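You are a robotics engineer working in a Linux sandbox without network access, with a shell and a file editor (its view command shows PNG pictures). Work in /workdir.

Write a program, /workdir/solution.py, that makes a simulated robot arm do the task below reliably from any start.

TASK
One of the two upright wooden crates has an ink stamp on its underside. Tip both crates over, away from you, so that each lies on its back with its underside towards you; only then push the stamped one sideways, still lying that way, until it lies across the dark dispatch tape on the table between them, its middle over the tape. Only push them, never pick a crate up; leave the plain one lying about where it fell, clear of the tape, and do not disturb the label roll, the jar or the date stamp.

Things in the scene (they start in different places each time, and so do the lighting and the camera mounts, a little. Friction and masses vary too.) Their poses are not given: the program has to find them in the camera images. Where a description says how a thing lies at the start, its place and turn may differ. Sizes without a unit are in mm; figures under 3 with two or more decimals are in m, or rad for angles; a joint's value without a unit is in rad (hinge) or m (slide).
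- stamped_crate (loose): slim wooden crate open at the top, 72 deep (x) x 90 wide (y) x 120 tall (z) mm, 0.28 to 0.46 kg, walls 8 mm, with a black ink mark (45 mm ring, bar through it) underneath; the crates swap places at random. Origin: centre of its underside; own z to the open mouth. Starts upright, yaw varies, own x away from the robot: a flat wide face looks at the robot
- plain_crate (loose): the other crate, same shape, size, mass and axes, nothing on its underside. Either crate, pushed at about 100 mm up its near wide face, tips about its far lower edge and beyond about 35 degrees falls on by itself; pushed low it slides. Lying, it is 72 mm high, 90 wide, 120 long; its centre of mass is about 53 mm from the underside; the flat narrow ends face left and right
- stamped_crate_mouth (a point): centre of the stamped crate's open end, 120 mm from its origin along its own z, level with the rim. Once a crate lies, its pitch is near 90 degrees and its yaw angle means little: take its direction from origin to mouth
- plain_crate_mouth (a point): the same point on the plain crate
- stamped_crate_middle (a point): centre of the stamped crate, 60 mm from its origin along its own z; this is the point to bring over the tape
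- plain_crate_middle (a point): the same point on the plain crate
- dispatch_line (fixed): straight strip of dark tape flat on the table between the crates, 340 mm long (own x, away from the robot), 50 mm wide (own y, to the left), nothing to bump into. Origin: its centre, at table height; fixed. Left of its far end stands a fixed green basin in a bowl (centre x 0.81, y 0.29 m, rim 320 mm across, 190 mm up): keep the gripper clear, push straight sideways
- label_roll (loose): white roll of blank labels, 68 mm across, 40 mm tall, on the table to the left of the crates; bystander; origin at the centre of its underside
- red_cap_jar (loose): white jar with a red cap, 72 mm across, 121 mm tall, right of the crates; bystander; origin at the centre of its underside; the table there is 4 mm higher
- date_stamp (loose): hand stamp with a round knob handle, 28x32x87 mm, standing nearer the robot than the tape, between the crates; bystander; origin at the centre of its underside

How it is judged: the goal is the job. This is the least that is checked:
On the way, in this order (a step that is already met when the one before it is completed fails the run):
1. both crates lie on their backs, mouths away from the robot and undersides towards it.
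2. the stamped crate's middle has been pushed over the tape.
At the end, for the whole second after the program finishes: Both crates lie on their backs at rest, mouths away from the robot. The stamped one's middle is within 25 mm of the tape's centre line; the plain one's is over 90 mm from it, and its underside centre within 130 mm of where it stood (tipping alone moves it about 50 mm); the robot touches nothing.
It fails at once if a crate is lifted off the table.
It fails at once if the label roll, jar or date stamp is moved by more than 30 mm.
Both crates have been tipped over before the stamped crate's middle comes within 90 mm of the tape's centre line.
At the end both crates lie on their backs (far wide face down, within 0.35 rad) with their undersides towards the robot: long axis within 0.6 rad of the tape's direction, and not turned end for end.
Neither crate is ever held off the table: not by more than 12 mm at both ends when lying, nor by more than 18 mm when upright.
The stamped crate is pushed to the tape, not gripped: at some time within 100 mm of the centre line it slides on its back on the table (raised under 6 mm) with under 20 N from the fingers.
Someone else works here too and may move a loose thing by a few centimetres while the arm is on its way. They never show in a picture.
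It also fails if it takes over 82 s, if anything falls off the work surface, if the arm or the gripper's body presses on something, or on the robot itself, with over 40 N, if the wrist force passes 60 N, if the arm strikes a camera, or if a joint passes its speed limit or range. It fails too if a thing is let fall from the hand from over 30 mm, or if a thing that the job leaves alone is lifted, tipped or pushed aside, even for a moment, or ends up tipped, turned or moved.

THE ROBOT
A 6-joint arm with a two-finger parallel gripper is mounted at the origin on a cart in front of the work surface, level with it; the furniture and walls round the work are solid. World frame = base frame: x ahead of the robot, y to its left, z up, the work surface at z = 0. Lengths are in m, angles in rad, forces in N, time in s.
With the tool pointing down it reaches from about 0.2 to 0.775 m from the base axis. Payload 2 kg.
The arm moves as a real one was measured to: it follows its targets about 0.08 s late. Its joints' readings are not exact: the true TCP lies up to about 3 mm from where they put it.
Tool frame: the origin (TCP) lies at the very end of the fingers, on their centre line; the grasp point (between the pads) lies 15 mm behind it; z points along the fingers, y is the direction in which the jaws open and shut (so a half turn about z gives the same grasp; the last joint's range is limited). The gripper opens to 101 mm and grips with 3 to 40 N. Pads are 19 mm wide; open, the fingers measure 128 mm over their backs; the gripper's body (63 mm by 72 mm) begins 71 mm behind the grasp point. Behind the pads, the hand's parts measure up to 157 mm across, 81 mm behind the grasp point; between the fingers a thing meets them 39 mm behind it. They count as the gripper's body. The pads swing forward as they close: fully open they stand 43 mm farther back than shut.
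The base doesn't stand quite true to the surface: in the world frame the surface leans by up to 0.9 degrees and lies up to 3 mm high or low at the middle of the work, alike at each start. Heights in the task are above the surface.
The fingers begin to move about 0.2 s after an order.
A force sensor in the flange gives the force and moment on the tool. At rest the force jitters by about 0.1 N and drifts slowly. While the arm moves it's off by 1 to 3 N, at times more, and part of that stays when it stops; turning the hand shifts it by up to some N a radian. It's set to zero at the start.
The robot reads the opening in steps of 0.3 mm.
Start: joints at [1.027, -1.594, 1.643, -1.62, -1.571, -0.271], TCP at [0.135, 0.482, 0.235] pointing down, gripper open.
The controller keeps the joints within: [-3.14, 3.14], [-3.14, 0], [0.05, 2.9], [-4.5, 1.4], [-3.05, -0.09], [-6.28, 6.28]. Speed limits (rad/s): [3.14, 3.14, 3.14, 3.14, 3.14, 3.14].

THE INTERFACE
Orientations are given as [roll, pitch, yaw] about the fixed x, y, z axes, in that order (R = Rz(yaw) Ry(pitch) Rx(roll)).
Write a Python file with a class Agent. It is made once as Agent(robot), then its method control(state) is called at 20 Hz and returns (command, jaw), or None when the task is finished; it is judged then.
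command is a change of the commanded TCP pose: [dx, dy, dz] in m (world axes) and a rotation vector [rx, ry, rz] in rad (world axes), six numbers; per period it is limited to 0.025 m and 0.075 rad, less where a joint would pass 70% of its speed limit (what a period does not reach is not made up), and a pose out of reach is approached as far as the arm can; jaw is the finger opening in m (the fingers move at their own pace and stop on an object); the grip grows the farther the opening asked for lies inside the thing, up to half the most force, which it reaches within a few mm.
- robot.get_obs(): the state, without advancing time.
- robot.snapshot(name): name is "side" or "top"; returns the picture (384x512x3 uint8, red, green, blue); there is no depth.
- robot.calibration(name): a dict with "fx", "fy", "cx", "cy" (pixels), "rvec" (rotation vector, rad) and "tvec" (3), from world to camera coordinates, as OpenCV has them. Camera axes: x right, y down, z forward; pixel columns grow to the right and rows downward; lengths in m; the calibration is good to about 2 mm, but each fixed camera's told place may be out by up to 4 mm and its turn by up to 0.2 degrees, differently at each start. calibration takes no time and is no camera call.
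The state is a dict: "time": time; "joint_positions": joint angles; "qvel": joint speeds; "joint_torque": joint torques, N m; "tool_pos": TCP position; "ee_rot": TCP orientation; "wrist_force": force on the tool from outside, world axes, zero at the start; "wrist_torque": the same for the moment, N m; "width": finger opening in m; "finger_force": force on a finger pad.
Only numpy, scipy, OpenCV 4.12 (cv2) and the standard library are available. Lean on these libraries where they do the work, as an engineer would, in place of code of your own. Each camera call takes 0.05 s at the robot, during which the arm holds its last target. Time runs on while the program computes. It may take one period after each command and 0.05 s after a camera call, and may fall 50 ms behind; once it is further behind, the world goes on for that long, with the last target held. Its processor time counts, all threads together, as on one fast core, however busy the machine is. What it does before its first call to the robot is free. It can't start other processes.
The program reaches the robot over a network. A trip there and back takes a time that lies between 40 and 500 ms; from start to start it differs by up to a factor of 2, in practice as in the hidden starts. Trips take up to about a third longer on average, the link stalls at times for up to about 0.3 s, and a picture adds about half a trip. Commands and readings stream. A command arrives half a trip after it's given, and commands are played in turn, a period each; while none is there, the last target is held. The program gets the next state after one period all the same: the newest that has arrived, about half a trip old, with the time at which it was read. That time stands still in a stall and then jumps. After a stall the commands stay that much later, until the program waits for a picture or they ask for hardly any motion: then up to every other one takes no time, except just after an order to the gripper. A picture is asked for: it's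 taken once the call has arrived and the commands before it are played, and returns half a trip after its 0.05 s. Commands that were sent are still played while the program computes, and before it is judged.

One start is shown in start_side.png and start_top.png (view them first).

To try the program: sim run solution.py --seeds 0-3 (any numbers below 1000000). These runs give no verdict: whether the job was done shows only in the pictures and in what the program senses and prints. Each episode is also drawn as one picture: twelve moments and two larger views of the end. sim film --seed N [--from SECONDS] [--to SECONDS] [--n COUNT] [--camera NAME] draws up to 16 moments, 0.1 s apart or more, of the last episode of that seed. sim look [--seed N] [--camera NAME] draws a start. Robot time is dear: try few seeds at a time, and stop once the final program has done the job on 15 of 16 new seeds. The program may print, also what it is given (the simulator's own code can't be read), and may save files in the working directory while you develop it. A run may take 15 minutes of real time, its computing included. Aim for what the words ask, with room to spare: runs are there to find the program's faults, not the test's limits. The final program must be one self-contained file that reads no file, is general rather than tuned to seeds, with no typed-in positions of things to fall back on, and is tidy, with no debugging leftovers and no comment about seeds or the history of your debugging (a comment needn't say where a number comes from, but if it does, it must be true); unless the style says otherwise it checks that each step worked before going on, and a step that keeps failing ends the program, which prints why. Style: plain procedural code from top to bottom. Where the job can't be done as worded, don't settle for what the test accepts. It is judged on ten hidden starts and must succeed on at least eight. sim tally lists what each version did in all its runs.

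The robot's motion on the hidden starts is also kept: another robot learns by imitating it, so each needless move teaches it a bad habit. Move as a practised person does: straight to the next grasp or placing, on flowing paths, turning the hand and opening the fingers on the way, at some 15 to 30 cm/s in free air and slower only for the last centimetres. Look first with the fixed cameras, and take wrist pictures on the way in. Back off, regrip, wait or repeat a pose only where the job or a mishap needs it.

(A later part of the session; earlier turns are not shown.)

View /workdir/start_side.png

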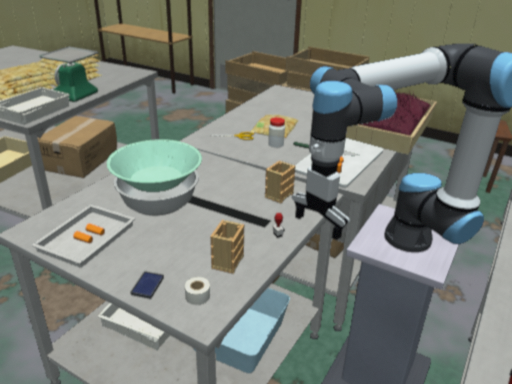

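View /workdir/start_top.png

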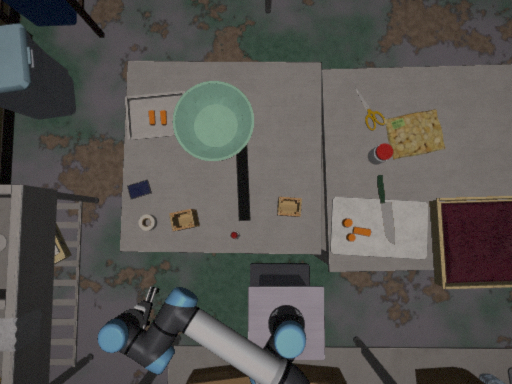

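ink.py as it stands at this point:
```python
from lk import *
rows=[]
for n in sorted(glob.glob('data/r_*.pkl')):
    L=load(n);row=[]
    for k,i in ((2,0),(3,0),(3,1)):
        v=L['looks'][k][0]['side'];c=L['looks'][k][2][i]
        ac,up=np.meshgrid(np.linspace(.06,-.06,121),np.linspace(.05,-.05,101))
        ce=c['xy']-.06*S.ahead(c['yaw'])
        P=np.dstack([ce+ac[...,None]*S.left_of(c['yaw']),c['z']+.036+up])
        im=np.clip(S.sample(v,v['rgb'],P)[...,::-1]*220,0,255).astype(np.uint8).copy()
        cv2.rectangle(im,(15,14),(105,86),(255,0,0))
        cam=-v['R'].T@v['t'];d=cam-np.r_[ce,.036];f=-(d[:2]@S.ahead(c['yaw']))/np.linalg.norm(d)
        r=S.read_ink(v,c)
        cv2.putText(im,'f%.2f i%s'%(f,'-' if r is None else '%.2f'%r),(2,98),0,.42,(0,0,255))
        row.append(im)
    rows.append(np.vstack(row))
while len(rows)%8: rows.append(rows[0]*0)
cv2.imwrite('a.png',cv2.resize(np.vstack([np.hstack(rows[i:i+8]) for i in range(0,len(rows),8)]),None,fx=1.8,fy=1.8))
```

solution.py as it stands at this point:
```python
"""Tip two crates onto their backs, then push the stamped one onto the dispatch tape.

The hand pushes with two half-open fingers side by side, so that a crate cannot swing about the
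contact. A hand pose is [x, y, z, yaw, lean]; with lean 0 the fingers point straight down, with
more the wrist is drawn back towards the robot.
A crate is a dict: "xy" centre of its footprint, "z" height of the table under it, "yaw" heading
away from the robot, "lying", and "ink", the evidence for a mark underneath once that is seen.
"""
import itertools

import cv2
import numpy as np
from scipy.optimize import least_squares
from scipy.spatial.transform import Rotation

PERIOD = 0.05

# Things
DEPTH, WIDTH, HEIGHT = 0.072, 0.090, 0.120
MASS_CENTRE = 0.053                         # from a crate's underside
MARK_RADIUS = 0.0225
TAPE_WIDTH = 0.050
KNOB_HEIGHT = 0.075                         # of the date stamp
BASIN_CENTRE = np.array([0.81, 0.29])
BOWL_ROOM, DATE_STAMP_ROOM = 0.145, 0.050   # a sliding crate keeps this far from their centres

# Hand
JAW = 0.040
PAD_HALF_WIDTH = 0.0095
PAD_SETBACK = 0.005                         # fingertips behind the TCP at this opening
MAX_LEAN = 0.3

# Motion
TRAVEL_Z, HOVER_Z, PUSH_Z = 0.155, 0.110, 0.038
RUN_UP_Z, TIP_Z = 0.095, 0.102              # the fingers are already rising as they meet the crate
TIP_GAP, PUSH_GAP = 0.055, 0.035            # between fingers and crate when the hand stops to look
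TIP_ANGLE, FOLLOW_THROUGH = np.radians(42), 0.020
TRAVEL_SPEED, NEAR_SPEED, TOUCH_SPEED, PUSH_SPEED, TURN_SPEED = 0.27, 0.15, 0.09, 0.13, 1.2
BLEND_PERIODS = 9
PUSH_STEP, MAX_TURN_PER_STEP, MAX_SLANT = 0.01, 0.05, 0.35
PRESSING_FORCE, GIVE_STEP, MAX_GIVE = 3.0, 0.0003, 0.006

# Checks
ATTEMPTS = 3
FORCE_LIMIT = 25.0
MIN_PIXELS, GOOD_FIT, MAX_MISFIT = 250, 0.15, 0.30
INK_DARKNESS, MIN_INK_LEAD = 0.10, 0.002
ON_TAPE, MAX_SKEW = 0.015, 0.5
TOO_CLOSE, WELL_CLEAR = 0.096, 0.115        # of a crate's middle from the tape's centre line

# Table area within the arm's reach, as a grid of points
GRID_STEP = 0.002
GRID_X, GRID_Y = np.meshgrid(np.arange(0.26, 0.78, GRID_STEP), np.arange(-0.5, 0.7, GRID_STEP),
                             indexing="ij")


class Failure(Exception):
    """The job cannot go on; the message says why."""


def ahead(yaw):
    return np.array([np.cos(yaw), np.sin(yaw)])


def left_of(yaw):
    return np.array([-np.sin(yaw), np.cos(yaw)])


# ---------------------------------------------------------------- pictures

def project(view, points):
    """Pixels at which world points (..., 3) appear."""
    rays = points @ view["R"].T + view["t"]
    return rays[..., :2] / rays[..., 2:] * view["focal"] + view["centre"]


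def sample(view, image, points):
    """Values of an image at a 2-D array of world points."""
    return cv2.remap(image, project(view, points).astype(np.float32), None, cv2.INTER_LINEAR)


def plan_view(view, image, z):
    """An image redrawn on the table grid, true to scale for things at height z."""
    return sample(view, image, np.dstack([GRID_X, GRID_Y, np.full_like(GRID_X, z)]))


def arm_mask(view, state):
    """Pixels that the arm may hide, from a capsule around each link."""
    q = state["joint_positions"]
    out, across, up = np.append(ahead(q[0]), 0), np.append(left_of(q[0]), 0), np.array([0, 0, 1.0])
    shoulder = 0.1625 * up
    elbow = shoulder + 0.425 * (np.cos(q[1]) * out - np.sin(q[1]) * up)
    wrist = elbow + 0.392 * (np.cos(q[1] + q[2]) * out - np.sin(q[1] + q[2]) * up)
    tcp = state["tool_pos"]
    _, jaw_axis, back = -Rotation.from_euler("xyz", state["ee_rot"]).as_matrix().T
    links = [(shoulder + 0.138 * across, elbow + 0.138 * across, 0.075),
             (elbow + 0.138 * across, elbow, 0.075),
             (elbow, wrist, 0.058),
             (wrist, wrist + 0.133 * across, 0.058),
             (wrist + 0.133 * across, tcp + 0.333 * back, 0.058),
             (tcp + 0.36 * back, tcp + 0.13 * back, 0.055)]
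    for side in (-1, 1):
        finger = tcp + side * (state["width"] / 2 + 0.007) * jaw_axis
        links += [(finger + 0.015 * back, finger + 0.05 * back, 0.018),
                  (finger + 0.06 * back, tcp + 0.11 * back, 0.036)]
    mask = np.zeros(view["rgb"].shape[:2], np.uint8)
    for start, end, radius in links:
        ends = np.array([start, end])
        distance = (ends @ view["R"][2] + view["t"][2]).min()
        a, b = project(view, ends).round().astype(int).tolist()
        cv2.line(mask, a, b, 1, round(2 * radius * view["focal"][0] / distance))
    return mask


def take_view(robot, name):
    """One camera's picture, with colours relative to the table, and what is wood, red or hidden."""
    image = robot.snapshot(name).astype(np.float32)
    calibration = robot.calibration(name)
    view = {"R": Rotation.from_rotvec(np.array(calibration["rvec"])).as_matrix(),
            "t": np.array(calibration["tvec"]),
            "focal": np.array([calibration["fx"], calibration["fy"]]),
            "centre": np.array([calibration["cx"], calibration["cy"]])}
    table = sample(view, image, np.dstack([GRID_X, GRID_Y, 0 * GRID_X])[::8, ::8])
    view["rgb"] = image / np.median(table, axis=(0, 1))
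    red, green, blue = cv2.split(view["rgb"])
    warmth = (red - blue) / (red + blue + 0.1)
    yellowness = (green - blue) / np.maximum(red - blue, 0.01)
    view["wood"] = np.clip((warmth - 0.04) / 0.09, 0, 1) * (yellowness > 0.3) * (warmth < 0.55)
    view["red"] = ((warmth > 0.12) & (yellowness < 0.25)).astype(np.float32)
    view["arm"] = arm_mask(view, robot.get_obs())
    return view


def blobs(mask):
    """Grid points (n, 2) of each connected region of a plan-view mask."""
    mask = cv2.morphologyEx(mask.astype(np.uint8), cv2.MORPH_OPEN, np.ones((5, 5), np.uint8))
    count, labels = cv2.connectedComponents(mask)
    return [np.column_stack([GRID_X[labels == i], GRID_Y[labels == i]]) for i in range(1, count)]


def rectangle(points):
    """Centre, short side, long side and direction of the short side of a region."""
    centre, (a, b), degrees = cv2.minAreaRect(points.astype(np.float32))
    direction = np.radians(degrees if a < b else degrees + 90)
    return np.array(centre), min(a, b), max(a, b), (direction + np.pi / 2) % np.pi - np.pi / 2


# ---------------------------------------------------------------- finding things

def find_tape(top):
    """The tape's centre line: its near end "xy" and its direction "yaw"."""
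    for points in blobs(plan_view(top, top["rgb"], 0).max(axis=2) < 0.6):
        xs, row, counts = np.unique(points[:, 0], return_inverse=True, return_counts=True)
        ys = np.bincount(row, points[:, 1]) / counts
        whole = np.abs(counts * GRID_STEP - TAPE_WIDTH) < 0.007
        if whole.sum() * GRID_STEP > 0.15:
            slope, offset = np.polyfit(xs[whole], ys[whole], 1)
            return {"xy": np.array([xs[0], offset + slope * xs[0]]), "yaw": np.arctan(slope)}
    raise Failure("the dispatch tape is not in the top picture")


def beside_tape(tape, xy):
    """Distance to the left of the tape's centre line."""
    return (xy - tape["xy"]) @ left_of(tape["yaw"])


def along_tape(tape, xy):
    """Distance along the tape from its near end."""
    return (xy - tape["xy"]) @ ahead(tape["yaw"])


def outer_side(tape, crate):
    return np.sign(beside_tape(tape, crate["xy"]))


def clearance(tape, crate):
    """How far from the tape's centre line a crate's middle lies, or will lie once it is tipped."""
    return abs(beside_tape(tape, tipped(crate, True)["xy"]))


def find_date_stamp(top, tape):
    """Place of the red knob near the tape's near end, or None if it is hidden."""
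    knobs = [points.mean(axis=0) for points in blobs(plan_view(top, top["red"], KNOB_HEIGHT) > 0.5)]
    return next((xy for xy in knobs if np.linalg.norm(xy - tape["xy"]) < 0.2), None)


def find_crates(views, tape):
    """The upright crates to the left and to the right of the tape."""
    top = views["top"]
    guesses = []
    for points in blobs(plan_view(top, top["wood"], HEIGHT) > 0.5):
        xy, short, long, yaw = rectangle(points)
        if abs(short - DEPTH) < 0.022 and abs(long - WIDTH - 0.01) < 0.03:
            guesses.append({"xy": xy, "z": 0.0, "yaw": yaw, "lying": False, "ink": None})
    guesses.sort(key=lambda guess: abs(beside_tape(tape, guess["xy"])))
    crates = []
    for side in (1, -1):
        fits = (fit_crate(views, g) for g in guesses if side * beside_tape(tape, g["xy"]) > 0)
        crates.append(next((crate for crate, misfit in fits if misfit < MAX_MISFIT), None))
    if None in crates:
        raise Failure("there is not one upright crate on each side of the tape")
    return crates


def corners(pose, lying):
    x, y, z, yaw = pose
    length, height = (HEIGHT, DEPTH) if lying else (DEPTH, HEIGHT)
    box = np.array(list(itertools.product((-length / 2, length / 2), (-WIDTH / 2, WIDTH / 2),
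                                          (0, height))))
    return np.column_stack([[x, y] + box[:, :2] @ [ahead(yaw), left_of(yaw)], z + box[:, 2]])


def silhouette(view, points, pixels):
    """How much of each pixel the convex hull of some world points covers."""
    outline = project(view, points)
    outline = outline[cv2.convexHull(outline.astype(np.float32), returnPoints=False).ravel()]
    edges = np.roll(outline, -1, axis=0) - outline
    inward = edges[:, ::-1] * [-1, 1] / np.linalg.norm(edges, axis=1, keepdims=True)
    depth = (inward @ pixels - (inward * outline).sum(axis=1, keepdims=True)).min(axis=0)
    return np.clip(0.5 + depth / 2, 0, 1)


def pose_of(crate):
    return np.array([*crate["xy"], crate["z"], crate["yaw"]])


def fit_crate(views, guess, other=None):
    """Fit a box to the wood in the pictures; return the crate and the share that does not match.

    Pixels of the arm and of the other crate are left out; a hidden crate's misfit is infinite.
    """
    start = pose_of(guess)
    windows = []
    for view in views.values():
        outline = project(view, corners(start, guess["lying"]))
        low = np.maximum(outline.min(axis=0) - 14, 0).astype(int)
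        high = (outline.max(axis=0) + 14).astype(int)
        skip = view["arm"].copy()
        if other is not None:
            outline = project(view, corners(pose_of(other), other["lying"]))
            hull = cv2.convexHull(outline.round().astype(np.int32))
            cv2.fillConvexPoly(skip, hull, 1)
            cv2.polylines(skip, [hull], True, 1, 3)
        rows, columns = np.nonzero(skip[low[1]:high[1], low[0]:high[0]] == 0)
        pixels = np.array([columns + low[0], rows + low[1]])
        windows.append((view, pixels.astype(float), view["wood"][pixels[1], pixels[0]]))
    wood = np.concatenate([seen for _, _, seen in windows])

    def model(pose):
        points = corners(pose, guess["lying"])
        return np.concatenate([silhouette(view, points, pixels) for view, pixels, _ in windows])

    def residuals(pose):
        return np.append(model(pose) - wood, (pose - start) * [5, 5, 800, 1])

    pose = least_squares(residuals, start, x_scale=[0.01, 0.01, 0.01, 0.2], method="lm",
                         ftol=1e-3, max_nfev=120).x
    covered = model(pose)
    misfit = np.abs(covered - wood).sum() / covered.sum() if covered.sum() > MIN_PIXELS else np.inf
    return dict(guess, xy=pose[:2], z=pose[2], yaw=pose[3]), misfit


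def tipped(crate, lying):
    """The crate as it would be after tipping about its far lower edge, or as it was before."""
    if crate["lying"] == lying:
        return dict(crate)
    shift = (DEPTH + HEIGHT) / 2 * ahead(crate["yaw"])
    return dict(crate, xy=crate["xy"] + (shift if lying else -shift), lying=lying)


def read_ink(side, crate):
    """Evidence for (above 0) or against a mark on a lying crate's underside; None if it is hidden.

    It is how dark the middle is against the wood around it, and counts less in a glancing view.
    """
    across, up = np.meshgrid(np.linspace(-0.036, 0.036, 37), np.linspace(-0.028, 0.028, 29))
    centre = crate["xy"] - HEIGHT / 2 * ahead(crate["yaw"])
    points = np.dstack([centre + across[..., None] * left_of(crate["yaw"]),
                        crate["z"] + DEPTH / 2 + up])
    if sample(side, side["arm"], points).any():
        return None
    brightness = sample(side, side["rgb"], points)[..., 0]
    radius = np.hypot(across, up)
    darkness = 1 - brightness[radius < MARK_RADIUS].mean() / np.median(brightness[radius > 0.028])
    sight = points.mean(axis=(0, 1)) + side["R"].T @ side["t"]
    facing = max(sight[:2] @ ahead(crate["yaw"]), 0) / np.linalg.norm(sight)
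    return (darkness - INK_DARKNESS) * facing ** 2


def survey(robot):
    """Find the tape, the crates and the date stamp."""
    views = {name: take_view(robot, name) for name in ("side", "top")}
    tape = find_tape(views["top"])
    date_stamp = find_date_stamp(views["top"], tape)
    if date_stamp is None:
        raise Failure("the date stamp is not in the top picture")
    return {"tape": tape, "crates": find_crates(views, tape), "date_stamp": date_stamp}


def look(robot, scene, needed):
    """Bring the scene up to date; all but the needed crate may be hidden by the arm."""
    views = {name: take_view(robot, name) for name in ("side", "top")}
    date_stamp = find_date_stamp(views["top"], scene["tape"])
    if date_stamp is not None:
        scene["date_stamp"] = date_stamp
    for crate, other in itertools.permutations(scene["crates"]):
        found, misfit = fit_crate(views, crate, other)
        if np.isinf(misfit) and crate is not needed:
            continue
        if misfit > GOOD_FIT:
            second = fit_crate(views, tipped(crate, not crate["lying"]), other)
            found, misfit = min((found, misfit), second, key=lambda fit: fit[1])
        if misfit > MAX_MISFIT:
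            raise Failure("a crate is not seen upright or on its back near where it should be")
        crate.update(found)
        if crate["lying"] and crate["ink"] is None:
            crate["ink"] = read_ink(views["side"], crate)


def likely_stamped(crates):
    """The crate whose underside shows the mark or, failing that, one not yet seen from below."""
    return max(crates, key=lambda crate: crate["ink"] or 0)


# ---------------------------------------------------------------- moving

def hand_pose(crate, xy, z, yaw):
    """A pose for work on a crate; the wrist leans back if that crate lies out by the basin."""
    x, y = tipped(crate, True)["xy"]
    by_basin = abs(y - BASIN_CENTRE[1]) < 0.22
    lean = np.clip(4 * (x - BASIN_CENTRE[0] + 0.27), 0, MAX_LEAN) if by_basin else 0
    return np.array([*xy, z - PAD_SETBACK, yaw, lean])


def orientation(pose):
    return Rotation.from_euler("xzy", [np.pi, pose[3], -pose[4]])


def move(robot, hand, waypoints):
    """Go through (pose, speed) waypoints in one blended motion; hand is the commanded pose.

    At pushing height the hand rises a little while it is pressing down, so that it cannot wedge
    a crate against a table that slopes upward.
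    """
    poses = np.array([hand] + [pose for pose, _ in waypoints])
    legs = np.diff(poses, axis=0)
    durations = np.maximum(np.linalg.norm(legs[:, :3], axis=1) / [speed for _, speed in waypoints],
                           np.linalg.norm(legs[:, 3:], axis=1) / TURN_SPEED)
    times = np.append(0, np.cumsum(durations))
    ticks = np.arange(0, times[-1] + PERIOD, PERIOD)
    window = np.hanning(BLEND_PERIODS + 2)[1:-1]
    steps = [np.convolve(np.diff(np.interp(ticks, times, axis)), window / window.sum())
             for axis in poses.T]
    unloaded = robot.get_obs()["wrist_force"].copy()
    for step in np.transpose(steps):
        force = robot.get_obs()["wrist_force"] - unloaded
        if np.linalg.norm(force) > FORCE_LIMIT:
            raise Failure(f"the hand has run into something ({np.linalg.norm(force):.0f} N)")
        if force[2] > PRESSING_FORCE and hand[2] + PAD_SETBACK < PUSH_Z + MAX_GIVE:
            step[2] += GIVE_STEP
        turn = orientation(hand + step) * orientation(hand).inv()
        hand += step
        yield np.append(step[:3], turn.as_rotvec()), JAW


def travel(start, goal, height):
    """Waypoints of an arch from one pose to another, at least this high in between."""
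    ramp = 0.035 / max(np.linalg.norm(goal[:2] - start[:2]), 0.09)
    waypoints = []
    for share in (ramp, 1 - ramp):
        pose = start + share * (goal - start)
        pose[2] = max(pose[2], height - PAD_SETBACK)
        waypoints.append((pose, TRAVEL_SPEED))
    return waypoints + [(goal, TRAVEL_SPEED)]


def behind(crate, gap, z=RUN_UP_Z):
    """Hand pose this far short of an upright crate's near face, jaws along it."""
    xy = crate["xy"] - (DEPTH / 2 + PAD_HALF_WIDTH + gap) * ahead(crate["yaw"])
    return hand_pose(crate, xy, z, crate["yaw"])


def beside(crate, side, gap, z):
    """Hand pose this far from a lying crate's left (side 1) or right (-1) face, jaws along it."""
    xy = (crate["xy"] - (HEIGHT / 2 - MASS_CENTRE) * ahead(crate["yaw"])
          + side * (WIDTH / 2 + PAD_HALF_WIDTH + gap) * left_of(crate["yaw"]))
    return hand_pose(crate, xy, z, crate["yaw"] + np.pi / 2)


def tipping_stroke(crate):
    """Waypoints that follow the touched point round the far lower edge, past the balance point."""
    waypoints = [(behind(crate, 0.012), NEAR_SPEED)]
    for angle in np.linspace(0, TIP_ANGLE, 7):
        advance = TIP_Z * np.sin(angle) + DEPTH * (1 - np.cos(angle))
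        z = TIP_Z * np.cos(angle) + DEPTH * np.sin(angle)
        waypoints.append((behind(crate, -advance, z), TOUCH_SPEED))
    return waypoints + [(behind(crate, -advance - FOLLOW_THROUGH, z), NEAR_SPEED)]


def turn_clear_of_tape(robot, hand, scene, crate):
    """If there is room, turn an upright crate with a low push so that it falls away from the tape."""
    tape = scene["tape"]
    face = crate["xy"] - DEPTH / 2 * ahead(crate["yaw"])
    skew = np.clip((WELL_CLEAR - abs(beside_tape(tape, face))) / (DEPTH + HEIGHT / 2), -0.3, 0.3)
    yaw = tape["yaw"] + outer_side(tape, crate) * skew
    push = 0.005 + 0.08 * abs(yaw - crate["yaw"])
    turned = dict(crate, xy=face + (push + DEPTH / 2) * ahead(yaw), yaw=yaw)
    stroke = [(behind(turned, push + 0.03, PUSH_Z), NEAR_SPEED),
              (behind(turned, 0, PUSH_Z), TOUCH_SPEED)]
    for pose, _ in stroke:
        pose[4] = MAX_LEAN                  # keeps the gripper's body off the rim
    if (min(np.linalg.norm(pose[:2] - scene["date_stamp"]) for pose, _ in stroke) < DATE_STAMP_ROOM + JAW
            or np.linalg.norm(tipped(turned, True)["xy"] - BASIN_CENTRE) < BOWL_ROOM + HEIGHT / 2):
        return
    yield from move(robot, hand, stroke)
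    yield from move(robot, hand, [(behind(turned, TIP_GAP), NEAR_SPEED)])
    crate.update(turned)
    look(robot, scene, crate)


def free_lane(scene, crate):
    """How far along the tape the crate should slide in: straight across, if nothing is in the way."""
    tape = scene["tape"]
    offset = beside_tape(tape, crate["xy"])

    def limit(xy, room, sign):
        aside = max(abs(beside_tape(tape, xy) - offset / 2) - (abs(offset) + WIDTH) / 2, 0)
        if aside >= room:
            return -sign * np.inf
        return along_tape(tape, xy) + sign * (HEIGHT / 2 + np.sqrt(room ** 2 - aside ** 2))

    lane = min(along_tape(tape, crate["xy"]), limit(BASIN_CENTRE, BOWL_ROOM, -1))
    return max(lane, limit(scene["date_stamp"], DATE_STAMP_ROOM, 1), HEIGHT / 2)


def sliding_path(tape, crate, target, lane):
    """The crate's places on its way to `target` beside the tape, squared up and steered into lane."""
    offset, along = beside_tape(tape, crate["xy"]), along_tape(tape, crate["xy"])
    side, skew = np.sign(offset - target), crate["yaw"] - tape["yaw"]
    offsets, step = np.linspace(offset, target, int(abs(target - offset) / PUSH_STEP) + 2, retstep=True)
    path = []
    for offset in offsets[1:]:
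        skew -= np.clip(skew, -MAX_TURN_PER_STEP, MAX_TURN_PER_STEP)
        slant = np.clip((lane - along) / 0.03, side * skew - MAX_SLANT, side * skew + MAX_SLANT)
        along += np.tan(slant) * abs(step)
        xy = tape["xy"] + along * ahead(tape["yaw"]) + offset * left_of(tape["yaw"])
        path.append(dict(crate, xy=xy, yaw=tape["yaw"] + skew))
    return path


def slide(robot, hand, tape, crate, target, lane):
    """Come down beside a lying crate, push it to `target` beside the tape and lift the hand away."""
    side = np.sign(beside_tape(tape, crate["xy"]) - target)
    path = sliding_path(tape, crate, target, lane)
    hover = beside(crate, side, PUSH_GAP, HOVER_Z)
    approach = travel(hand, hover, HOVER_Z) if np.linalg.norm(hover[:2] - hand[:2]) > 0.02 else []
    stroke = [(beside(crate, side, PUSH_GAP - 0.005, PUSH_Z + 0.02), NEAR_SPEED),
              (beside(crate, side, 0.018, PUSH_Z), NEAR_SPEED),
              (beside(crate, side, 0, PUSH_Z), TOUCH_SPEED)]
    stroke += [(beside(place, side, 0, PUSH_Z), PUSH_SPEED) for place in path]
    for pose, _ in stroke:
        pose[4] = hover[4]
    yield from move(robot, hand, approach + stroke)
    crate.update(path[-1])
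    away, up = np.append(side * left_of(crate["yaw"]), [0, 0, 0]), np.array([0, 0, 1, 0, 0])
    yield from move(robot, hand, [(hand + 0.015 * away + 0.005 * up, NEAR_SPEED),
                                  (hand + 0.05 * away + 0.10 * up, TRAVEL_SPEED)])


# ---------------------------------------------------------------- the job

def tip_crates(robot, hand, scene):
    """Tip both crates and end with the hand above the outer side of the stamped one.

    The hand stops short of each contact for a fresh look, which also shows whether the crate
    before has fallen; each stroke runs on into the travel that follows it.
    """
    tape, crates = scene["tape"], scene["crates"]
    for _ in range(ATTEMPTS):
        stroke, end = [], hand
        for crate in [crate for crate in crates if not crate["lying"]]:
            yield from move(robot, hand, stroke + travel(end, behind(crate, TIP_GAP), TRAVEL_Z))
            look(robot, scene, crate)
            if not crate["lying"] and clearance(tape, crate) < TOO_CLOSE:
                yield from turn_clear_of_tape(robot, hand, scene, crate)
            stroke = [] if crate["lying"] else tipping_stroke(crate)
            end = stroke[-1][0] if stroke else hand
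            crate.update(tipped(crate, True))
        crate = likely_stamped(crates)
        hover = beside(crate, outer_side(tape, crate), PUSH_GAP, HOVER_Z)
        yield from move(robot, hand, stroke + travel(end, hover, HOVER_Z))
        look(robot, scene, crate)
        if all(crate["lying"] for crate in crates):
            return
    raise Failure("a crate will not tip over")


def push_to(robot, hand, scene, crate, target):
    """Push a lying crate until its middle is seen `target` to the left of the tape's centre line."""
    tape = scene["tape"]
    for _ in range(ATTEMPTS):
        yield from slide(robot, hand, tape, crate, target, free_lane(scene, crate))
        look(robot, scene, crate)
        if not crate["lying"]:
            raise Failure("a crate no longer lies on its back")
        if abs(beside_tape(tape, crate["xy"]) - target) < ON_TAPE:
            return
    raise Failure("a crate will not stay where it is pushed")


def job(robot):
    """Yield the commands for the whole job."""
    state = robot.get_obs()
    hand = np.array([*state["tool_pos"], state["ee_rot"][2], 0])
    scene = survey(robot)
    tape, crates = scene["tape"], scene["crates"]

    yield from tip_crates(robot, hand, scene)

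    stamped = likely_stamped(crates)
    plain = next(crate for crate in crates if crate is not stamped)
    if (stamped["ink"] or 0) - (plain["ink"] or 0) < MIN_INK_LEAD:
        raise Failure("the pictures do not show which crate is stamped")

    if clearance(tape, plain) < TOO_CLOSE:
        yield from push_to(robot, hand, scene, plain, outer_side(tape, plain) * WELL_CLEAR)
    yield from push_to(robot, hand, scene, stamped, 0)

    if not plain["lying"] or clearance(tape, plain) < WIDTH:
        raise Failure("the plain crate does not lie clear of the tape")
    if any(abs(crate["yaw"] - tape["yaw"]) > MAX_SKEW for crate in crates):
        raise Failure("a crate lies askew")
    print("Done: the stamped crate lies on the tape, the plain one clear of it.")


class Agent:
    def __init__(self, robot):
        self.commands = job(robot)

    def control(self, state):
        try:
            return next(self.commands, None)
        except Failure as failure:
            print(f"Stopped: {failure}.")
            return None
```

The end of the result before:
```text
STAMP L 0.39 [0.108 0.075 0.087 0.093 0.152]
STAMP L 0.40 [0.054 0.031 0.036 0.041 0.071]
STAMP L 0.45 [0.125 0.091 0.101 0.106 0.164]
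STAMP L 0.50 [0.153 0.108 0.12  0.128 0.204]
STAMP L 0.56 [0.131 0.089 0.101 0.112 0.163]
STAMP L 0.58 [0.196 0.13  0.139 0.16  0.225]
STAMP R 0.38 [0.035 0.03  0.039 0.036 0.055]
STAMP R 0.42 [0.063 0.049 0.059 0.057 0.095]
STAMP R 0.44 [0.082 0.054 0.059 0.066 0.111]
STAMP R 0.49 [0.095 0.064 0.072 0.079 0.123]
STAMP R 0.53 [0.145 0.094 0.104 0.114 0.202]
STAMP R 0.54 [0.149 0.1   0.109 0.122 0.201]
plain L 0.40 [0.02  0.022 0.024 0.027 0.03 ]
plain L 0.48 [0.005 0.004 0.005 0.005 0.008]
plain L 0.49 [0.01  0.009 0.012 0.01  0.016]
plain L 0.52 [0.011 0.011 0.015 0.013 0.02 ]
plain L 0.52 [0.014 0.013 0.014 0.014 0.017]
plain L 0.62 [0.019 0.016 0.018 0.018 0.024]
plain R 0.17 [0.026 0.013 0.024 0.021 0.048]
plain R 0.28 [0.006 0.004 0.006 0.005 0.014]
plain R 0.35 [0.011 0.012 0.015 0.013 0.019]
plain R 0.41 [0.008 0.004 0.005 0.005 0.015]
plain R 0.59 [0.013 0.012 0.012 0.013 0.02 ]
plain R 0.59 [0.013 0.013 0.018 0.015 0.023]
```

```bash
cd /workdir; cat > ed.py <<'E'
s=open('solution.py').read()
def rep(a,b):
    global s
    assert s.count(a)==1,a
    s=s.replace(a,b)
rep('''    radius = np.hypot(across, up)
    darkness = 1 - brightness[radius < MARK_RADIUS].mean() / np.median(brightness[radius > 0.028])
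''','''    lines = cv2.morphologyEx(brightness, cv2.MORPH_BLACKHAT, np.ones((13, 13), np.uint8))
    darkness = lines[np.hypot(across, up) < MARK_RADIUS].mean() / np.median(brightness)
''')
rep('It is how dark the middle is against the wood around it, and counts less in a glancing view.','It is the strength of thin dark lines in the middle, and counts less in a glancing view.')
rep('0.10, 0.002','0.045, 0.0005')
rep('TIP_GAP, PUSH_GAP = 0.055','TIP_GAP, PUSH_GAP = 0.050')
rep('''    print("Done: the stamped crate lies on the tape, the plain one clear of it.")
''','''    print(f"Done: the stamped crate lies {1000 * clearance(tape, stamped):.0f} mm from the tape's "
          f"centre line, the plain one {1000 * clearance(tape, plain):.0f} mm.")
''')
rep('clearance(tape, plain) < WIDTH','clearance(tape, plain) < CLEAR_OF_TAPE')
rep('TOO_CLOSE, WELL_CLEAR = 0.096, 0.115        # of a crate\'s middle from the tape\'s centre line','CLEAR_OF_TAPE, TOO_CLOSE, WELL_CLEAR = 0.090, 0.096, 0.115   # crate\'s middle to centre line')
open('solution.py','w').write(s)
E
python3 ed.py; cat solution.py; awk 'length>102' solution.py; python3 ink.py
```

```text
"""Tip two crates onto their backs, then push the stamped one onto the dispatch tape.

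The hand pushes with two half-open fingers side by side, so that a crate cannot swing about the
contact. A hand pose is [x, y, z, yaw, lean]; with lean 0 the fingers point straight down, with
more the wrist is drawn back towards the robot.
A crate is a dict: "xy" centre of its footprint, "z" height of the table under it, "yaw" heading
away from the robot, "lying", and "ink", the evidence for a mark underneath once that is seen.
"""
import itertools

import cv2
import numpy as np
from scipy.optimize import least_squares
from scipy.spatial.transform import Rotation

PERIOD = 0.05

# Things
DEPTH, WIDTH, HEIGHT = 0.072, 0.090, 0.120
MASS_CENTRE = 0.053                         # from a crate's underside
MARK_RADIUS = 0.0225
TAPE_WIDTH = 0.050
KNOB_HEIGHT = 0.075                         # of the date stamp
BASIN_CENTRE = np.array([0.81, 0.29])
BOWL_ROOM, DATE_STAMP_ROOM = 0.145, 0.050   # a sliding crate keeps this far from their centres

# Hand
JAW = 0.040
PAD_HALF_WIDTH = 0.0095
PAD_SETBACK = 0.005                         # fingertips behind the TCP at this opening
MAX_LEAN = 0.3

# Motion
TRAVEL_Z, HOVER_Z, PUSH_Z = 0.155, 0.110, 0.038
RUN_UP_Z, TIP_Z = 0.095, 0.102              # the fingers are already rising as they meet the crate
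TIP_GAP, PUSH_GAP = 0.050, 0.035            # between fingers and crate when the hand stops to look
TIP_ANGLE, FOLLOW_THROUGH = np.radians(42), 0.020
TRAVEL_SPEED, NEAR_SPEED, TOUCH_SPEED, PUSH_SPEED, TURN_SPEED = 0.27, 0.15, 0.09, 0.13, 1.2
BLEND_PERIODS = 9
PUSH_STEP, MAX_TURN_PER_STEP, MAX_SLANT = 0.01, 0.05, 0.35
PRESSING_FORCE, GIVE_STEP, MAX_GIVE = 3.0, 0.0003, 0.006

# Checks
ATTEMPTS = 3
FORCE_LIMIT = 25.0
MIN_PIXELS, GOOD_FIT, MAX_MISFIT = 250, 0.15, 0.30
INK_DARKNESS, MIN_INK_LEAD = 0.045, 0.0005
ON_TAPE, MAX_SKEW = 0.015, 0.5
CLEAR_OF_TAPE, TOO_CLOSE, WELL_CLEAR = 0.090, 0.096, 0.115   # crate's middle to centre line

# Table area within the arm's reach, as a grid of points
GRID_STEP = 0.002
GRID_X, GRID_Y = np.meshgrid(np.arange(0.26, 0.78, GRID_STEP), np.arange(-0.5, 0.7, GRID_STEP),
                             indexing="ij")


class Failure(Exception):
    """The job cannot go on; the message says why."""


def ahead(yaw):
    return np.array([np.cos(yaw), np.sin(yaw)])


def left_of(yaw):
    return np.array([-np.sin(yaw), np.cos(yaw)])


# ---------------------------------------------------------------- pictures

def project(view, points):
    """Pixels at which world points (..., 3) appear."""
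    rays = points @ view["R"].T + view["t"]
    return rays[..., :2] / rays[..., 2:] * view["focal"] + view["centre"]


def sample(view, image, points):
    """Values of an image at a 2-D array of world points."""
    return cv2.remap(image, project(view, points).astype(np.float32), None, cv2.INTER_LINEAR)


def plan_view(view, image, z):
    """An image redrawn on the table grid, true to scale for things at height z."""
    return sample(view, image, np.dstack([GRID_X, GRID_Y, np.full_like(GRID_X, z)]))


def arm_mask(view, state):
    """Pixels that the arm may hide, from a capsule around each link."""
    q = state["joint_positions"]
    out, across, up = np.append(ahead(q[0]), 0), np.append(left_of(q[0]), 0), np.array([0, 0, 1.0])
    shoulder = 0.1625 * up
    elbow = shoulder + 0.425 * (np.cos(q[1]) * out - np.sin(q[1]) * up)
    wrist = elbow + 0.392 * (np.cos(q[1] + q[2]) * out - np.sin(q[1] + q[2]) * up)
    tcp = state["tool_pos"]
    _, jaw_axis, back = -Rotation.from_euler("xyz", state["ee_rot"]).as_matrix().T
    links = [(shoulder + 0.138 * across, elbow + 0.138 * across, 0.075),
             (elbow + 0.138 * across, elbow, 0.075),
             (elbow, wrist, 0.058),
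             (wrist, wrist + 0.133 * across, 0.058),
             (wrist + 0.133 * across, tcp + 0.333 * back, 0.058),
             (tcp + 0.36 * back, tcp + 0.13 * back, 0.055)]
    for side in (-1, 1):
        finger = tcp + side * (state["width"] / 2 + 0.007) * jaw_axis
        links += [(finger + 0.015 * back, finger + 0.05 * back, 0.018),
                  (finger + 0.06 * back, tcp + 0.11 * back, 0.036)]
    mask = np.zeros(view["rgb"].shape[:2], np.uint8)
    for start, end, radius in links:
        ends = np.array([start, end])
        distance = (ends @ view["R"][2] + view["t"][2]).min()
        a, b = project(view, ends).round().astype(int).tolist()
        cv2.line(mask, a, b, 1, round(2 * radius * view["focal"][0] / distance))
    return mask


def take_view(robot, name):
    """One camera's picture, with colours relative to the table, and what is wood, red or hidden."""
    image = robot.snapshot(name).astype(np.float32)
    calibration = robot.calibration(name)
    view = {"R": Rotation.from_rotvec(np.array(calibration["rvec"])).as_matrix(),
            "t": np.array(calibration["tvec"]),
            "focal": np.array([calibration["fx"], calibration["fy"]]),
            "centre": np.array([calibration["cx"], calibration["cy"]])}
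    table = sample(view, image, np.dstack([GRID_X, GRID_Y, 0 * GRID_X])[::8, ::8])
    view["rgb"] = image / np.median(table, axis=(0, 1))
    red, green, blue = cv2.split(view["rgb"])
    warmth = (red - blue) / (red + blue + 0.1)
    yellowness = (green - blue) / np.maximum(red - blue, 0.01)
    view["wood"] = np.clip((warmth - 0.04) / 0.09, 0, 1) * (yellowness > 0.3) * (warmth < 0.55)
    view["red"] = ((warmth > 0.12) & (yellowness < 0.25)).astype(np.float32)
    view["arm"] = arm_mask(view, robot.get_obs())
    return view


def blobs(mask):
    """Grid points (n, 2) of each connected region of a plan-view mask."""
    mask = cv2.morphologyEx(mask.astype(np.uint8), cv2.MORPH_OPEN, np.ones((5, 5), np.uint8))
    count, labels = cv2.connectedComponents(mask)
    return [np.column_stack([GRID_X[labels == i], GRID_Y[labels == i]]) for i in range(1, count)]


def rectangle(points):
    """Centre, short side, long side and direction of the short side of a region."""
    centre, (a, b), degrees = cv2.minAreaRect(points.astype(np.float32))
    direction = np.radians(degrees if a < b else degrees + 90)
    return np.array(centre), min(a, b), max(a, b), (direction + np.pi / 2) % np.pi - np.pi / 2


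# ---------------------------------------------------------------- finding things

def find_tape(top):
    """The tape's centre line: its near end "xy" and its direction "yaw"."""
    for points in blobs(plan_view(top, top["rgb"], 0).max(axis=2) < 0.6):
        xs, row, counts = np.unique(points[:, 0], return_inverse=True, return_counts=True)
        ys = np.bincount(row, points[:, 1]) / counts
        whole = np.abs(counts * GRID_STEP - TAPE_WIDTH) < 0.007
        if whole.sum() * GRID_STEP > 0.15:
            slope, offset = np.polyfit(xs[whole], ys[whole], 1)
            return {"xy": np.array([xs[0], offset + slope * xs[0]]), "yaw": np.arctan(slope)}
    raise Failure("the dispatch tape is not in the top picture")


def beside_tape(tape, xy):
    """Distance to the left of the tape's centre line."""
    return (xy - tape["xy"]) @ left_of(tape["yaw"])


def along_tape(tape, xy):
    """Distance along the tape from its near end."""
    return (xy - tape["xy"]) @ ahead(tape["yaw"])


def outer_side(tape, crate):
    return np.sign(beside_tape(tape, crate["xy"]))


def clearance(tape, crate):
    """How far from the tape's centre line a crate's middle lies, or will lie once it is tipped."""
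    return abs(beside_tape(tape, tipped(crate, True)["xy"]))


def find_date_stamp(top, tape):
    """Place of the red knob near the tape's near end, or None if it is hidden."""
    knobs = [points.mean(axis=0) for points in blobs(plan_view(top, top["red"], KNOB_HEIGHT) > 0.5)]
    return next((xy for xy in knobs if np.linalg.norm(xy - tape["xy"]) < 0.2), None)


def find_crates(views, tape):
    """The upright crates to the left and to the right of the tape."""
    top = views["top"]
    guesses = []
    for points in blobs(plan_view(top, top["wood"], HEIGHT) > 0.5):
        xy, short, long, yaw = rectangle(points)
        if abs(short - DEPTH) < 0.022 and abs(long - WIDTH - 0.01) < 0.03:
            guesses.append({"xy": xy, "z": 0.0, "yaw": yaw, "lying": False, "ink": None})
    guesses.sort(key=lambda guess: abs(beside_tape(tape, guess["xy"])))
    crates = []
    for side in (1, -1):
        fits = (fit_crate(views, g) for g in guesses if side * beside_tape(tape, g["xy"]) > 0)
        crates.append(next((crate for crate, misfit in fits if misfit < MAX_MISFIT), None))
    if None in crates:
        raise Failure("there is not one upright crate on each side of the tape")
    return crates


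def corners(pose, lying):
    x, y, z, yaw = pose
    length, height = (HEIGHT, DEPTH) if lying else (DEPTH, HEIGHT)
    box = np.array(list(itertools.product((-length / 2, length / 2), (-WIDTH / 2, WIDTH / 2),
                                          (0, height))))
    return np.column_stack([[x, y] + box[:, :2] @ [ahead(yaw), left_of(yaw)], z + box[:, 2]])


def silhouette(view, points, pixels):
    """How much of each pixel the convex hull of some world points covers."""
    outline = project(view, points)
    outline = outline[cv2.convexHull(outline.astype(np.float32), returnPoints=False).ravel()]
    edges = np.roll(outline, -1, axis=0) - outline
    inward = edges[:, ::-1] * [-1, 1] / np.linalg.norm(edges, axis=1, keepdims=True)
    depth = (inward @ pixels - (inward * outline).sum(axis=1, keepdims=True)).min(axis=0)
    return np.clip(0.5 + depth / 2, 0, 1)


def pose_of(crate):
    return np.array([*crate["xy"], crate["z"], crate["yaw"]])


def fit_crate(views, guess, other=None):
    """Fit a box to the wood in the pictures; return the crate and the share that does not match.

    Pixels of the arm and of the other crate are left out; a hidden crate's misfit is infinite.
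    """
    start = pose_of(guess)
    windows = []
    for view in views.values():
        outline = project(view, corners(start, guess["lying"]))
        low = np.maximum(outline.min(axis=0) - 14, 0).astype(int)
        high = (outline.max(axis=0) + 14).astype(int)
        skip = view["arm"].copy()
        if other is not None:
            outline = project(view, corners(pose_of(other), other["lying"]))
            hull = cv2.convexHull(outline.round().astype(np.int32))
            cv2.fillConvexPoly(skip, hull, 1)
            cv2.polylines(skip, [hull], True, 1, 3)
        rows, columns = np.nonzero(skip[low[1]:high[1], low[0]:high[0]] == 0)
        pixels = np.array([columns + low[0], rows + low[1]])
        windows.append((view, pixels.astype(float), view["wood"][pixels[1], pixels[0]]))
    wood = np.concatenate([seen for _, _, seen in windows])

    def model(pose):
        points = corners(pose, guess["lying"])
        return np.concatenate([silhouette(view, points, pixels) for view, pixels, _ in windows])

    def residuals(pose):
        return np.append(model(pose) - wood, (pose - start) * [5, 5, 800, 1])

    pose = least_squares(residuals, start, x_scale=[0.01, 0.01, 0.01, 0.2], method="lm",
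                         ftol=1e-3, max_nfev=120).x
    covered = model(pose)
    misfit = np.abs(covered - wood).sum() / covered.sum() if covered.sum() > MIN_PIXELS else np.inf
    return dict(guess, xy=pose[:2], z=pose[2], yaw=pose[3]), misfit


def tipped(crate, lying):
    """The crate as it would be after tipping about its far lower edge, or as it was before."""
    if crate["lying"] == lying:
        return dict(crate)
    shift = (DEPTH + HEIGHT) / 2 * ahead(crate["yaw"])
    return dict(crate, xy=crate["xy"] + (shift if lying else -shift), lying=lying)


def read_ink(side, crate):
    """Evidence for (above 0) or against a mark on a lying crate's underside; None if it is hidden.

    It is the strength of thin dark lines in the middle, and counts less in a glancing view.
    """
    across, up = np.meshgrid(np.linspace(-0.036, 0.036, 37), np.linspace(-0.028, 0.028, 29))
    centre = crate["xy"] - HEIGHT / 2 * ahead(crate["yaw"])
    points = np.dstack([centre + across[..., None] * left_of(crate["yaw"]),
                        crate["z"] + DEPTH / 2 + up])
    if sample(side, side["arm"], points).any():
        return None
    brightness = sample(side, side["rgb"], points)[..., 0]
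    lines = cv2.morphologyEx(brightness, cv2.MORPH_BLACKHAT, np.ones((13, 13), np.uint8))
    darkness = lines[np.hypot(across, up) < MARK_RADIUS].mean() / np.median(brightness)
    sight = points.mean(axis=(0, 1)) + side["R"].T @ side["t"]
    facing = max(sight[:2] @ ahead(crate["yaw"]), 0) / np.linalg.norm(sight)
    return (darkness - INK_DARKNESS) * facing ** 2


def survey(robot):
    """Find the tape, the crates and the date stamp."""
    views = {name: take_view(robot, name) for name in ("side", "top")}
    tape = find_tape(views["top"])
    date_stamp = find_date_stamp(views["top"], tape)
    if date_stamp is None:
        raise Failure("the date stamp is not in the top picture")
    return {"tape": tape, "crates": find_crates(views, tape), "date_stamp": date_stamp}


def look(robot, scene, needed):
    """Bring the scene up to date; all but the needed crate may be hidden by the arm."""
    views = {name: take_view(robot, name) for name in ("side", "top")}
    date_stamp = find_date_stamp(views["top"], scene["tape"])
    if date_stamp is not None:
        scene["date_stamp"] = date_stamp
    for crate, other in itertools.permutations(scene["crates"]):
        found, misfit = fit_crate(views, crate, other)
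        if np.isinf(misfit) and crate is not needed:
            continue
        if misfit > GOOD_FIT:
            second = fit_crate(views, tipped(crate, not crate["lying"]), other)
            found, misfit = min((found, misfit), second, key=lambda fit: fit[1])
        if misfit > MAX_MISFIT:
            raise Failure("a crate is not seen upright or on its back near where it should be")
        crate.update(found)
        if crate["lying"] and crate["ink"] is None:
            crate["ink"] = read_ink(views["side"], crate)


def likely_stamped(crates):
    """The crate whose underside shows the mark or, failing that, one not yet seen from below."""
    return max(crates, key=lambda crate: crate["ink"] or 0)


# ---------------------------------------------------------------- moving

def hand_pose(crate, xy, z, yaw):
    """A pose for work on a crate; the wrist leans back if that crate lies out by the basin."""
    x, y = tipped(crate, True)["xy"]
    by_basin = abs(y - BASIN_CENTRE[1]) < 0.22
    lean = np.clip(4 * (x - BASIN_CENTRE[0] + 0.27), 0, MAX_LEAN) if by_basin else 0
    return np.array([*xy, z - PAD_SETBACK, yaw, lean])


def orientation(pose):
    return Rotation.from_euler("xzy", [np.pi, pose[3], -pose[4]])


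def move(robot, hand, waypoints):
    """Go through (pose, speed) waypoints in one blended motion; hand is the commanded pose.

    At pushing height the hand rises a little while it is pressing down, so that it cannot wedge
    a crate against a table that slopes upward.
    """
    poses = np.array([hand] + [pose for pose, _ in waypoints])
    legs = np.diff(poses, axis=0)
    durations = np.maximum(np.linalg.norm(legs[:, :3], axis=1) / [speed for _, speed in waypoints],
                           np.linalg.norm(legs[:, 3:], axis=1) / TURN_SPEED)
    times = np.append(0, np.cumsum(durations))
    ticks = np.arange(0, times[-1] + PERIOD, PERIOD)
    window = np.hanning(BLEND_PERIODS + 2)[1:-1]
    steps = [np.convolve(np.diff(np.interp(ticks, times, axis)), window / window.sum())
             for axis in poses.T]
    unloaded = robot.get_obs()["wrist_force"].copy()
    for step in np.transpose(steps):
        force = robot.get_obs()["wrist_force"] - unloaded
        if np.linalg.norm(force) > FORCE_LIMIT:
            raise Failure(f"the hand has run into something ({np.linalg.norm(force):.0f} N)")
        if force[2] > PRESSING_FORCE and hand[2] + PAD_SETBACK < PUSH_Z + MAX_GIVE:
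            step[2] += GIVE_STEP
        turn = orientation(hand + step) * orientation(hand).inv()
        hand += step
        yield np.append(step[:3], turn.as_rotvec()), JAW


def travel(start, goal, height):
    """Waypoints of an arch from one pose to another, at least this high in between."""
    ramp = 0.035 / max(np.linalg.norm(goal[:2] - start[:2]), 0.09)
    waypoints = []
    for share in (ramp, 1 - ramp):
        pose = start + share * (goal - start)
        pose[2] = max(pose[2], height - PAD_SETBACK)
        waypoints.append((pose, TRAVEL_SPEED))
    return waypoints + [(goal, TRAVEL_SPEED)]


def behind(crate, gap, z=RUN_UP_Z):
    """Hand pose this far short of an upright crate's near face, jaws along it."""
    xy = crate["xy"] - (DEPTH / 2 + PAD_HALF_WIDTH + gap) * ahead(crate["yaw"])
    return hand_pose(crate, xy, z, crate["yaw"])


def beside(crate, side, gap, z):
    """Hand pose this far from a lying crate's left (side 1) or right (-1) face, jaws along it."""
    xy = (crate["xy"] - (HEIGHT / 2 - MASS_CENTRE) * ahead(crate["yaw"])
          + side * (WIDTH / 2 + PAD_HALF_WIDTH + gap) * left_of(crate["yaw"]))
    return hand_pose(crate, xy, z, crate["yaw"] + np.pi / 2)


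def tipping_stroke(crate):
    """Waypoints that follow the touched point round the far lower edge, past the balance point."""
    waypoints = [(behind(crate, 0.012), NEAR_SPEED)]
    for angle in np.linspace(0, TIP_ANGLE, 7):
        advance = TIP_Z * np.sin(angle) + DEPTH * (1 - np.cos(angle))
        z = TIP_Z * np.cos(angle) + DEPTH * np.sin(angle)
        waypoints.append((behind(crate, -advance, z), TOUCH_SPEED))
    return waypoints + [(behind(crate, -advance - FOLLOW_THROUGH, z), NEAR_SPEED)]


def turn_clear_of_tape(robot, hand, scene, crate):
    """If there is room, turn an upright crate with a low push so that it falls away from the tape."""
    tape = scene["tape"]
    face = crate["xy"] - DEPTH / 2 * ahead(crate["yaw"])
    skew = np.clip((WELL_CLEAR - abs(beside_tape(tape, face))) / (DEPTH + HEIGHT / 2), -0.3, 0.3)
    yaw = tape["yaw"] + outer_side(tape, crate) * skew
    push = 0.005 + 0.08 * abs(yaw - crate["yaw"])
    turned = dict(crate, xy=face + (push + DEPTH / 2) * ahead(yaw), yaw=yaw)
    stroke = [(behind(turned, push + 0.03, PUSH_Z), NEAR_SPEED),
              (behind(turned, 0, PUSH_Z), TOUCH_SPEED)]
    for pose, _ in stroke:
        pose[4] = MAX_LEAN                  # keeps the gripper's body off the rim
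    if (min(np.linalg.norm(pose[:2] - scene["date_stamp"]) for pose, _ in stroke) < DATE_STAMP_ROOM + JAW
            or np.linalg.norm(tipped(turned, True)["xy"] - BASIN_CENTRE) < BOWL_ROOM + HEIGHT / 2):
        return
    yield from move(robot, hand, stroke)
    yield from move(robot, hand, [(behind(turned, TIP_GAP), NEAR_SPEED)])
    crate.update(turned)
    look(robot, scene, crate)


def free_lane(scene, crate):
    """How far along the tape the crate should slide in: straight across, if nothing is in the way."""
    tape = scene["tape"]
    offset = beside_tape(tape, crate["xy"])

    def limit(xy, room, sign):
        aside = max(abs(beside_tape(tape, xy) - offset / 2) - (abs(offset) + WIDTH) / 2, 0)
        if aside >= room:
            return -sign * np.inf
        return along_tape(tape, xy) + sign * (HEIGHT / 2 + np.sqrt(room ** 2 - aside ** 2))

    lane = min(along_tape(tape, crate["xy"]), limit(BASIN_CENTRE, BOWL_ROOM, -1))
    return max(lane, limit(scene["date_stamp"], DATE_STAMP_ROOM, 1), HEIGHT / 2)


def sliding_path(tape, crate, target, lane):
    """The crate's places on its way to `target` beside the tape, squared up and steered into lane."""
    offset, along = beside_tape(tape, crate["xy"]), along_tape(tape, crate["xy"])
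    side, skew = np.sign(offset - target), crate["yaw"] - tape["yaw"]
    offsets, step = np.linspace(offset, target, int(abs(target - offset) / PUSH_STEP) + 2, retstep=True)
    path = []
    for offset in offsets[1:]:
        skew -= np.clip(skew, -MAX_TURN_PER_STEP, MAX_TURN_PER_STEP)
        slant = np.clip((lane - along) / 0.03, side * skew - MAX_SLANT, side * skew + MAX_SLANT)
        along += np.tan(slant) * abs(step)
        xy = tape["xy"] + along * ahead(tape["yaw"]) + offset * left_of(tape["yaw"])
        path.append(dict(crate, xy=xy, yaw=tape["yaw"] + skew))
    return path


def slide(robot, hand, tape, crate, target, lane):
    """Come down beside a lying crate, push it to `target` beside the tape and lift the hand away."""
    side = np.sign(beside_tape(tape, crate["xy"]) - target)
    path = sliding_path(tape, crate, target, lane)
    hover = beside(crate, side, PUSH_GAP, HOVER_Z)
    approach = travel(hand, hover, HOVER_Z) if np.linalg.norm(hover[:2] - hand[:2]) > 0.02 else []
    stroke = [(beside(crate, side, PUSH_GAP - 0.005, PUSH_Z + 0.02), NEAR_SPEED),
              (beside(crate, side, 0.018, PUSH_Z), NEAR_SPEED),
              (beside(crate, side, 0, PUSH_Z), TOUCH_SPEED)]
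    stroke += [(beside(place, side, 0, PUSH_Z), PUSH_SPEED) for place in path]
    for pose, _ in stroke:
        pose[4] = hover[4]
    yield from move(robot, hand, approach + stroke)
    crate.update(path[-1])
    away, up = np.append(side * left_of(crate["yaw"]), [0, 0, 0]), np.array([0, 0, 1, 0, 0])
    yield from move(robot, hand, [(hand + 0.015 * away + 0.005 * up, NEAR_SPEED),
                                  (hand + 0.05 * away + 0.10 * up, TRAVEL_SPEED)])


# ---------------------------------------------------------------- the job

def tip_crates(robot, hand, scene):
    """Tip both crates and end with the hand above the outer side of the stamped one.

    The hand stops short of each contact for a fresh look, which also shows whether the crate
    before has fallen; each stroke runs on into the travel that follows it.
    """
    tape, crates = scene["tape"], scene["crates"]
    for _ in range(ATTEMPTS):
        stroke, end = [], hand
        for crate in [crate for crate in crates if not crate["lying"]]:
            yield from move(robot, hand, stroke + travel(end, behind(crate, TIP_GAP), TRAVEL_Z))
            look(robot, scene, crate)
            if not crate["lying"] and clearance(tape, crate) < TOO_CLOSE:
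                yield from turn_clear_of_tape(robot, hand, scene, crate)
            stroke = [] if crate["lying"] else tipping_stroke(crate)
            end = stroke[-1][0] if stroke else hand
            crate.update(tipped(crate, True))
        crate = likely_stamped(crates)
        hover = beside(crate, outer_side(tape, crate), PUSH_GAP, HOVER_Z)
        yield from move(robot, hand, stroke + travel(end, hover, HOVER_Z))
        look(robot, scene, crate)
        if all(crate["lying"] for crate in crates):
            return
    raise Failure("a crate will not tip over")


def push_to(robot, hand, scene, crate, target):
    """Push a lying crate until its middle is seen `target` to the left of the tape's centre line."""
    tape = scene["tape"]
    for _ in range(ATTEMPTS):
        yield from slide(robot, hand, tape, crate, target, free_lane(scene, crate))
        look(robot, scene, crate)
        if not crate["lying"]:
            raise Failure("a crate no longer lies on its back")
        if abs(beside_tape(tape, crate["xy"]) - target) < ON_TAPE:
            return
    raise Failure("a crate will not stay where it is pushed")


def job(robot):
    """Yield the commands for the whole job."""
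    state = robot.get_obs()
    hand = np.array([*state["tool_pos"], state["ee_rot"][2], 0])
    scene = survey(robot)
    tape, crates = scene["tape"], scene["crates"]

    yield from tip_crates(robot, hand, scene)

    stamped = likely_stamped(crates)
    plain = next(crate for crate in crates if crate is not stamped)
    if (stamped["ink"] or 0) - (plain["ink"] or 0) < MIN_INK_LEAD:
        raise Failure("the pictures do not show which crate is stamped")

    if clearance(tape, plain) < TOO_CLOSE:
        yield from push_to(robot, hand, scene, plain, outer_side(tape, plain) * WELL_CLEAR)
    yield from push_to(robot, hand, scene, stamped, 0)

    if not plain["lying"] or clearance(tape, plain) < CLEAR_OF_TAPE:
        raise Failure("the plain crate does not lie clear of the tape")
    if any(abs(crate["yaw"] - tape["yaw"]) > MAX_SKEW for crate in crates):
        raise Failure("a crate lies askew")
    print(f"Done: the stamped crate lies {1000 * clearance(tape, stamped):.0f} mm from the tape's "
          f"centre line, the plain one {1000 * clearance(tape, plain):.0f} mm.")


class Agent:
    def __init__(self, robot):
        self.commands = job(robot)

    def control(self, state):
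        try:
            return next(self.commands, None)
        except Failure as failure:
            print(f"Stopped: {failure}.")
            return None
    if (min(np.linalg.norm(pose[:2] - scene["date_stamp"]) for pose, _ in stroke) < DATE_STAMP_ROOM + JAW
    offsets, step = np.linspace(offset, target, int(abs(target - offset) / PUSH_STEP) + 2, retstep=True)
```

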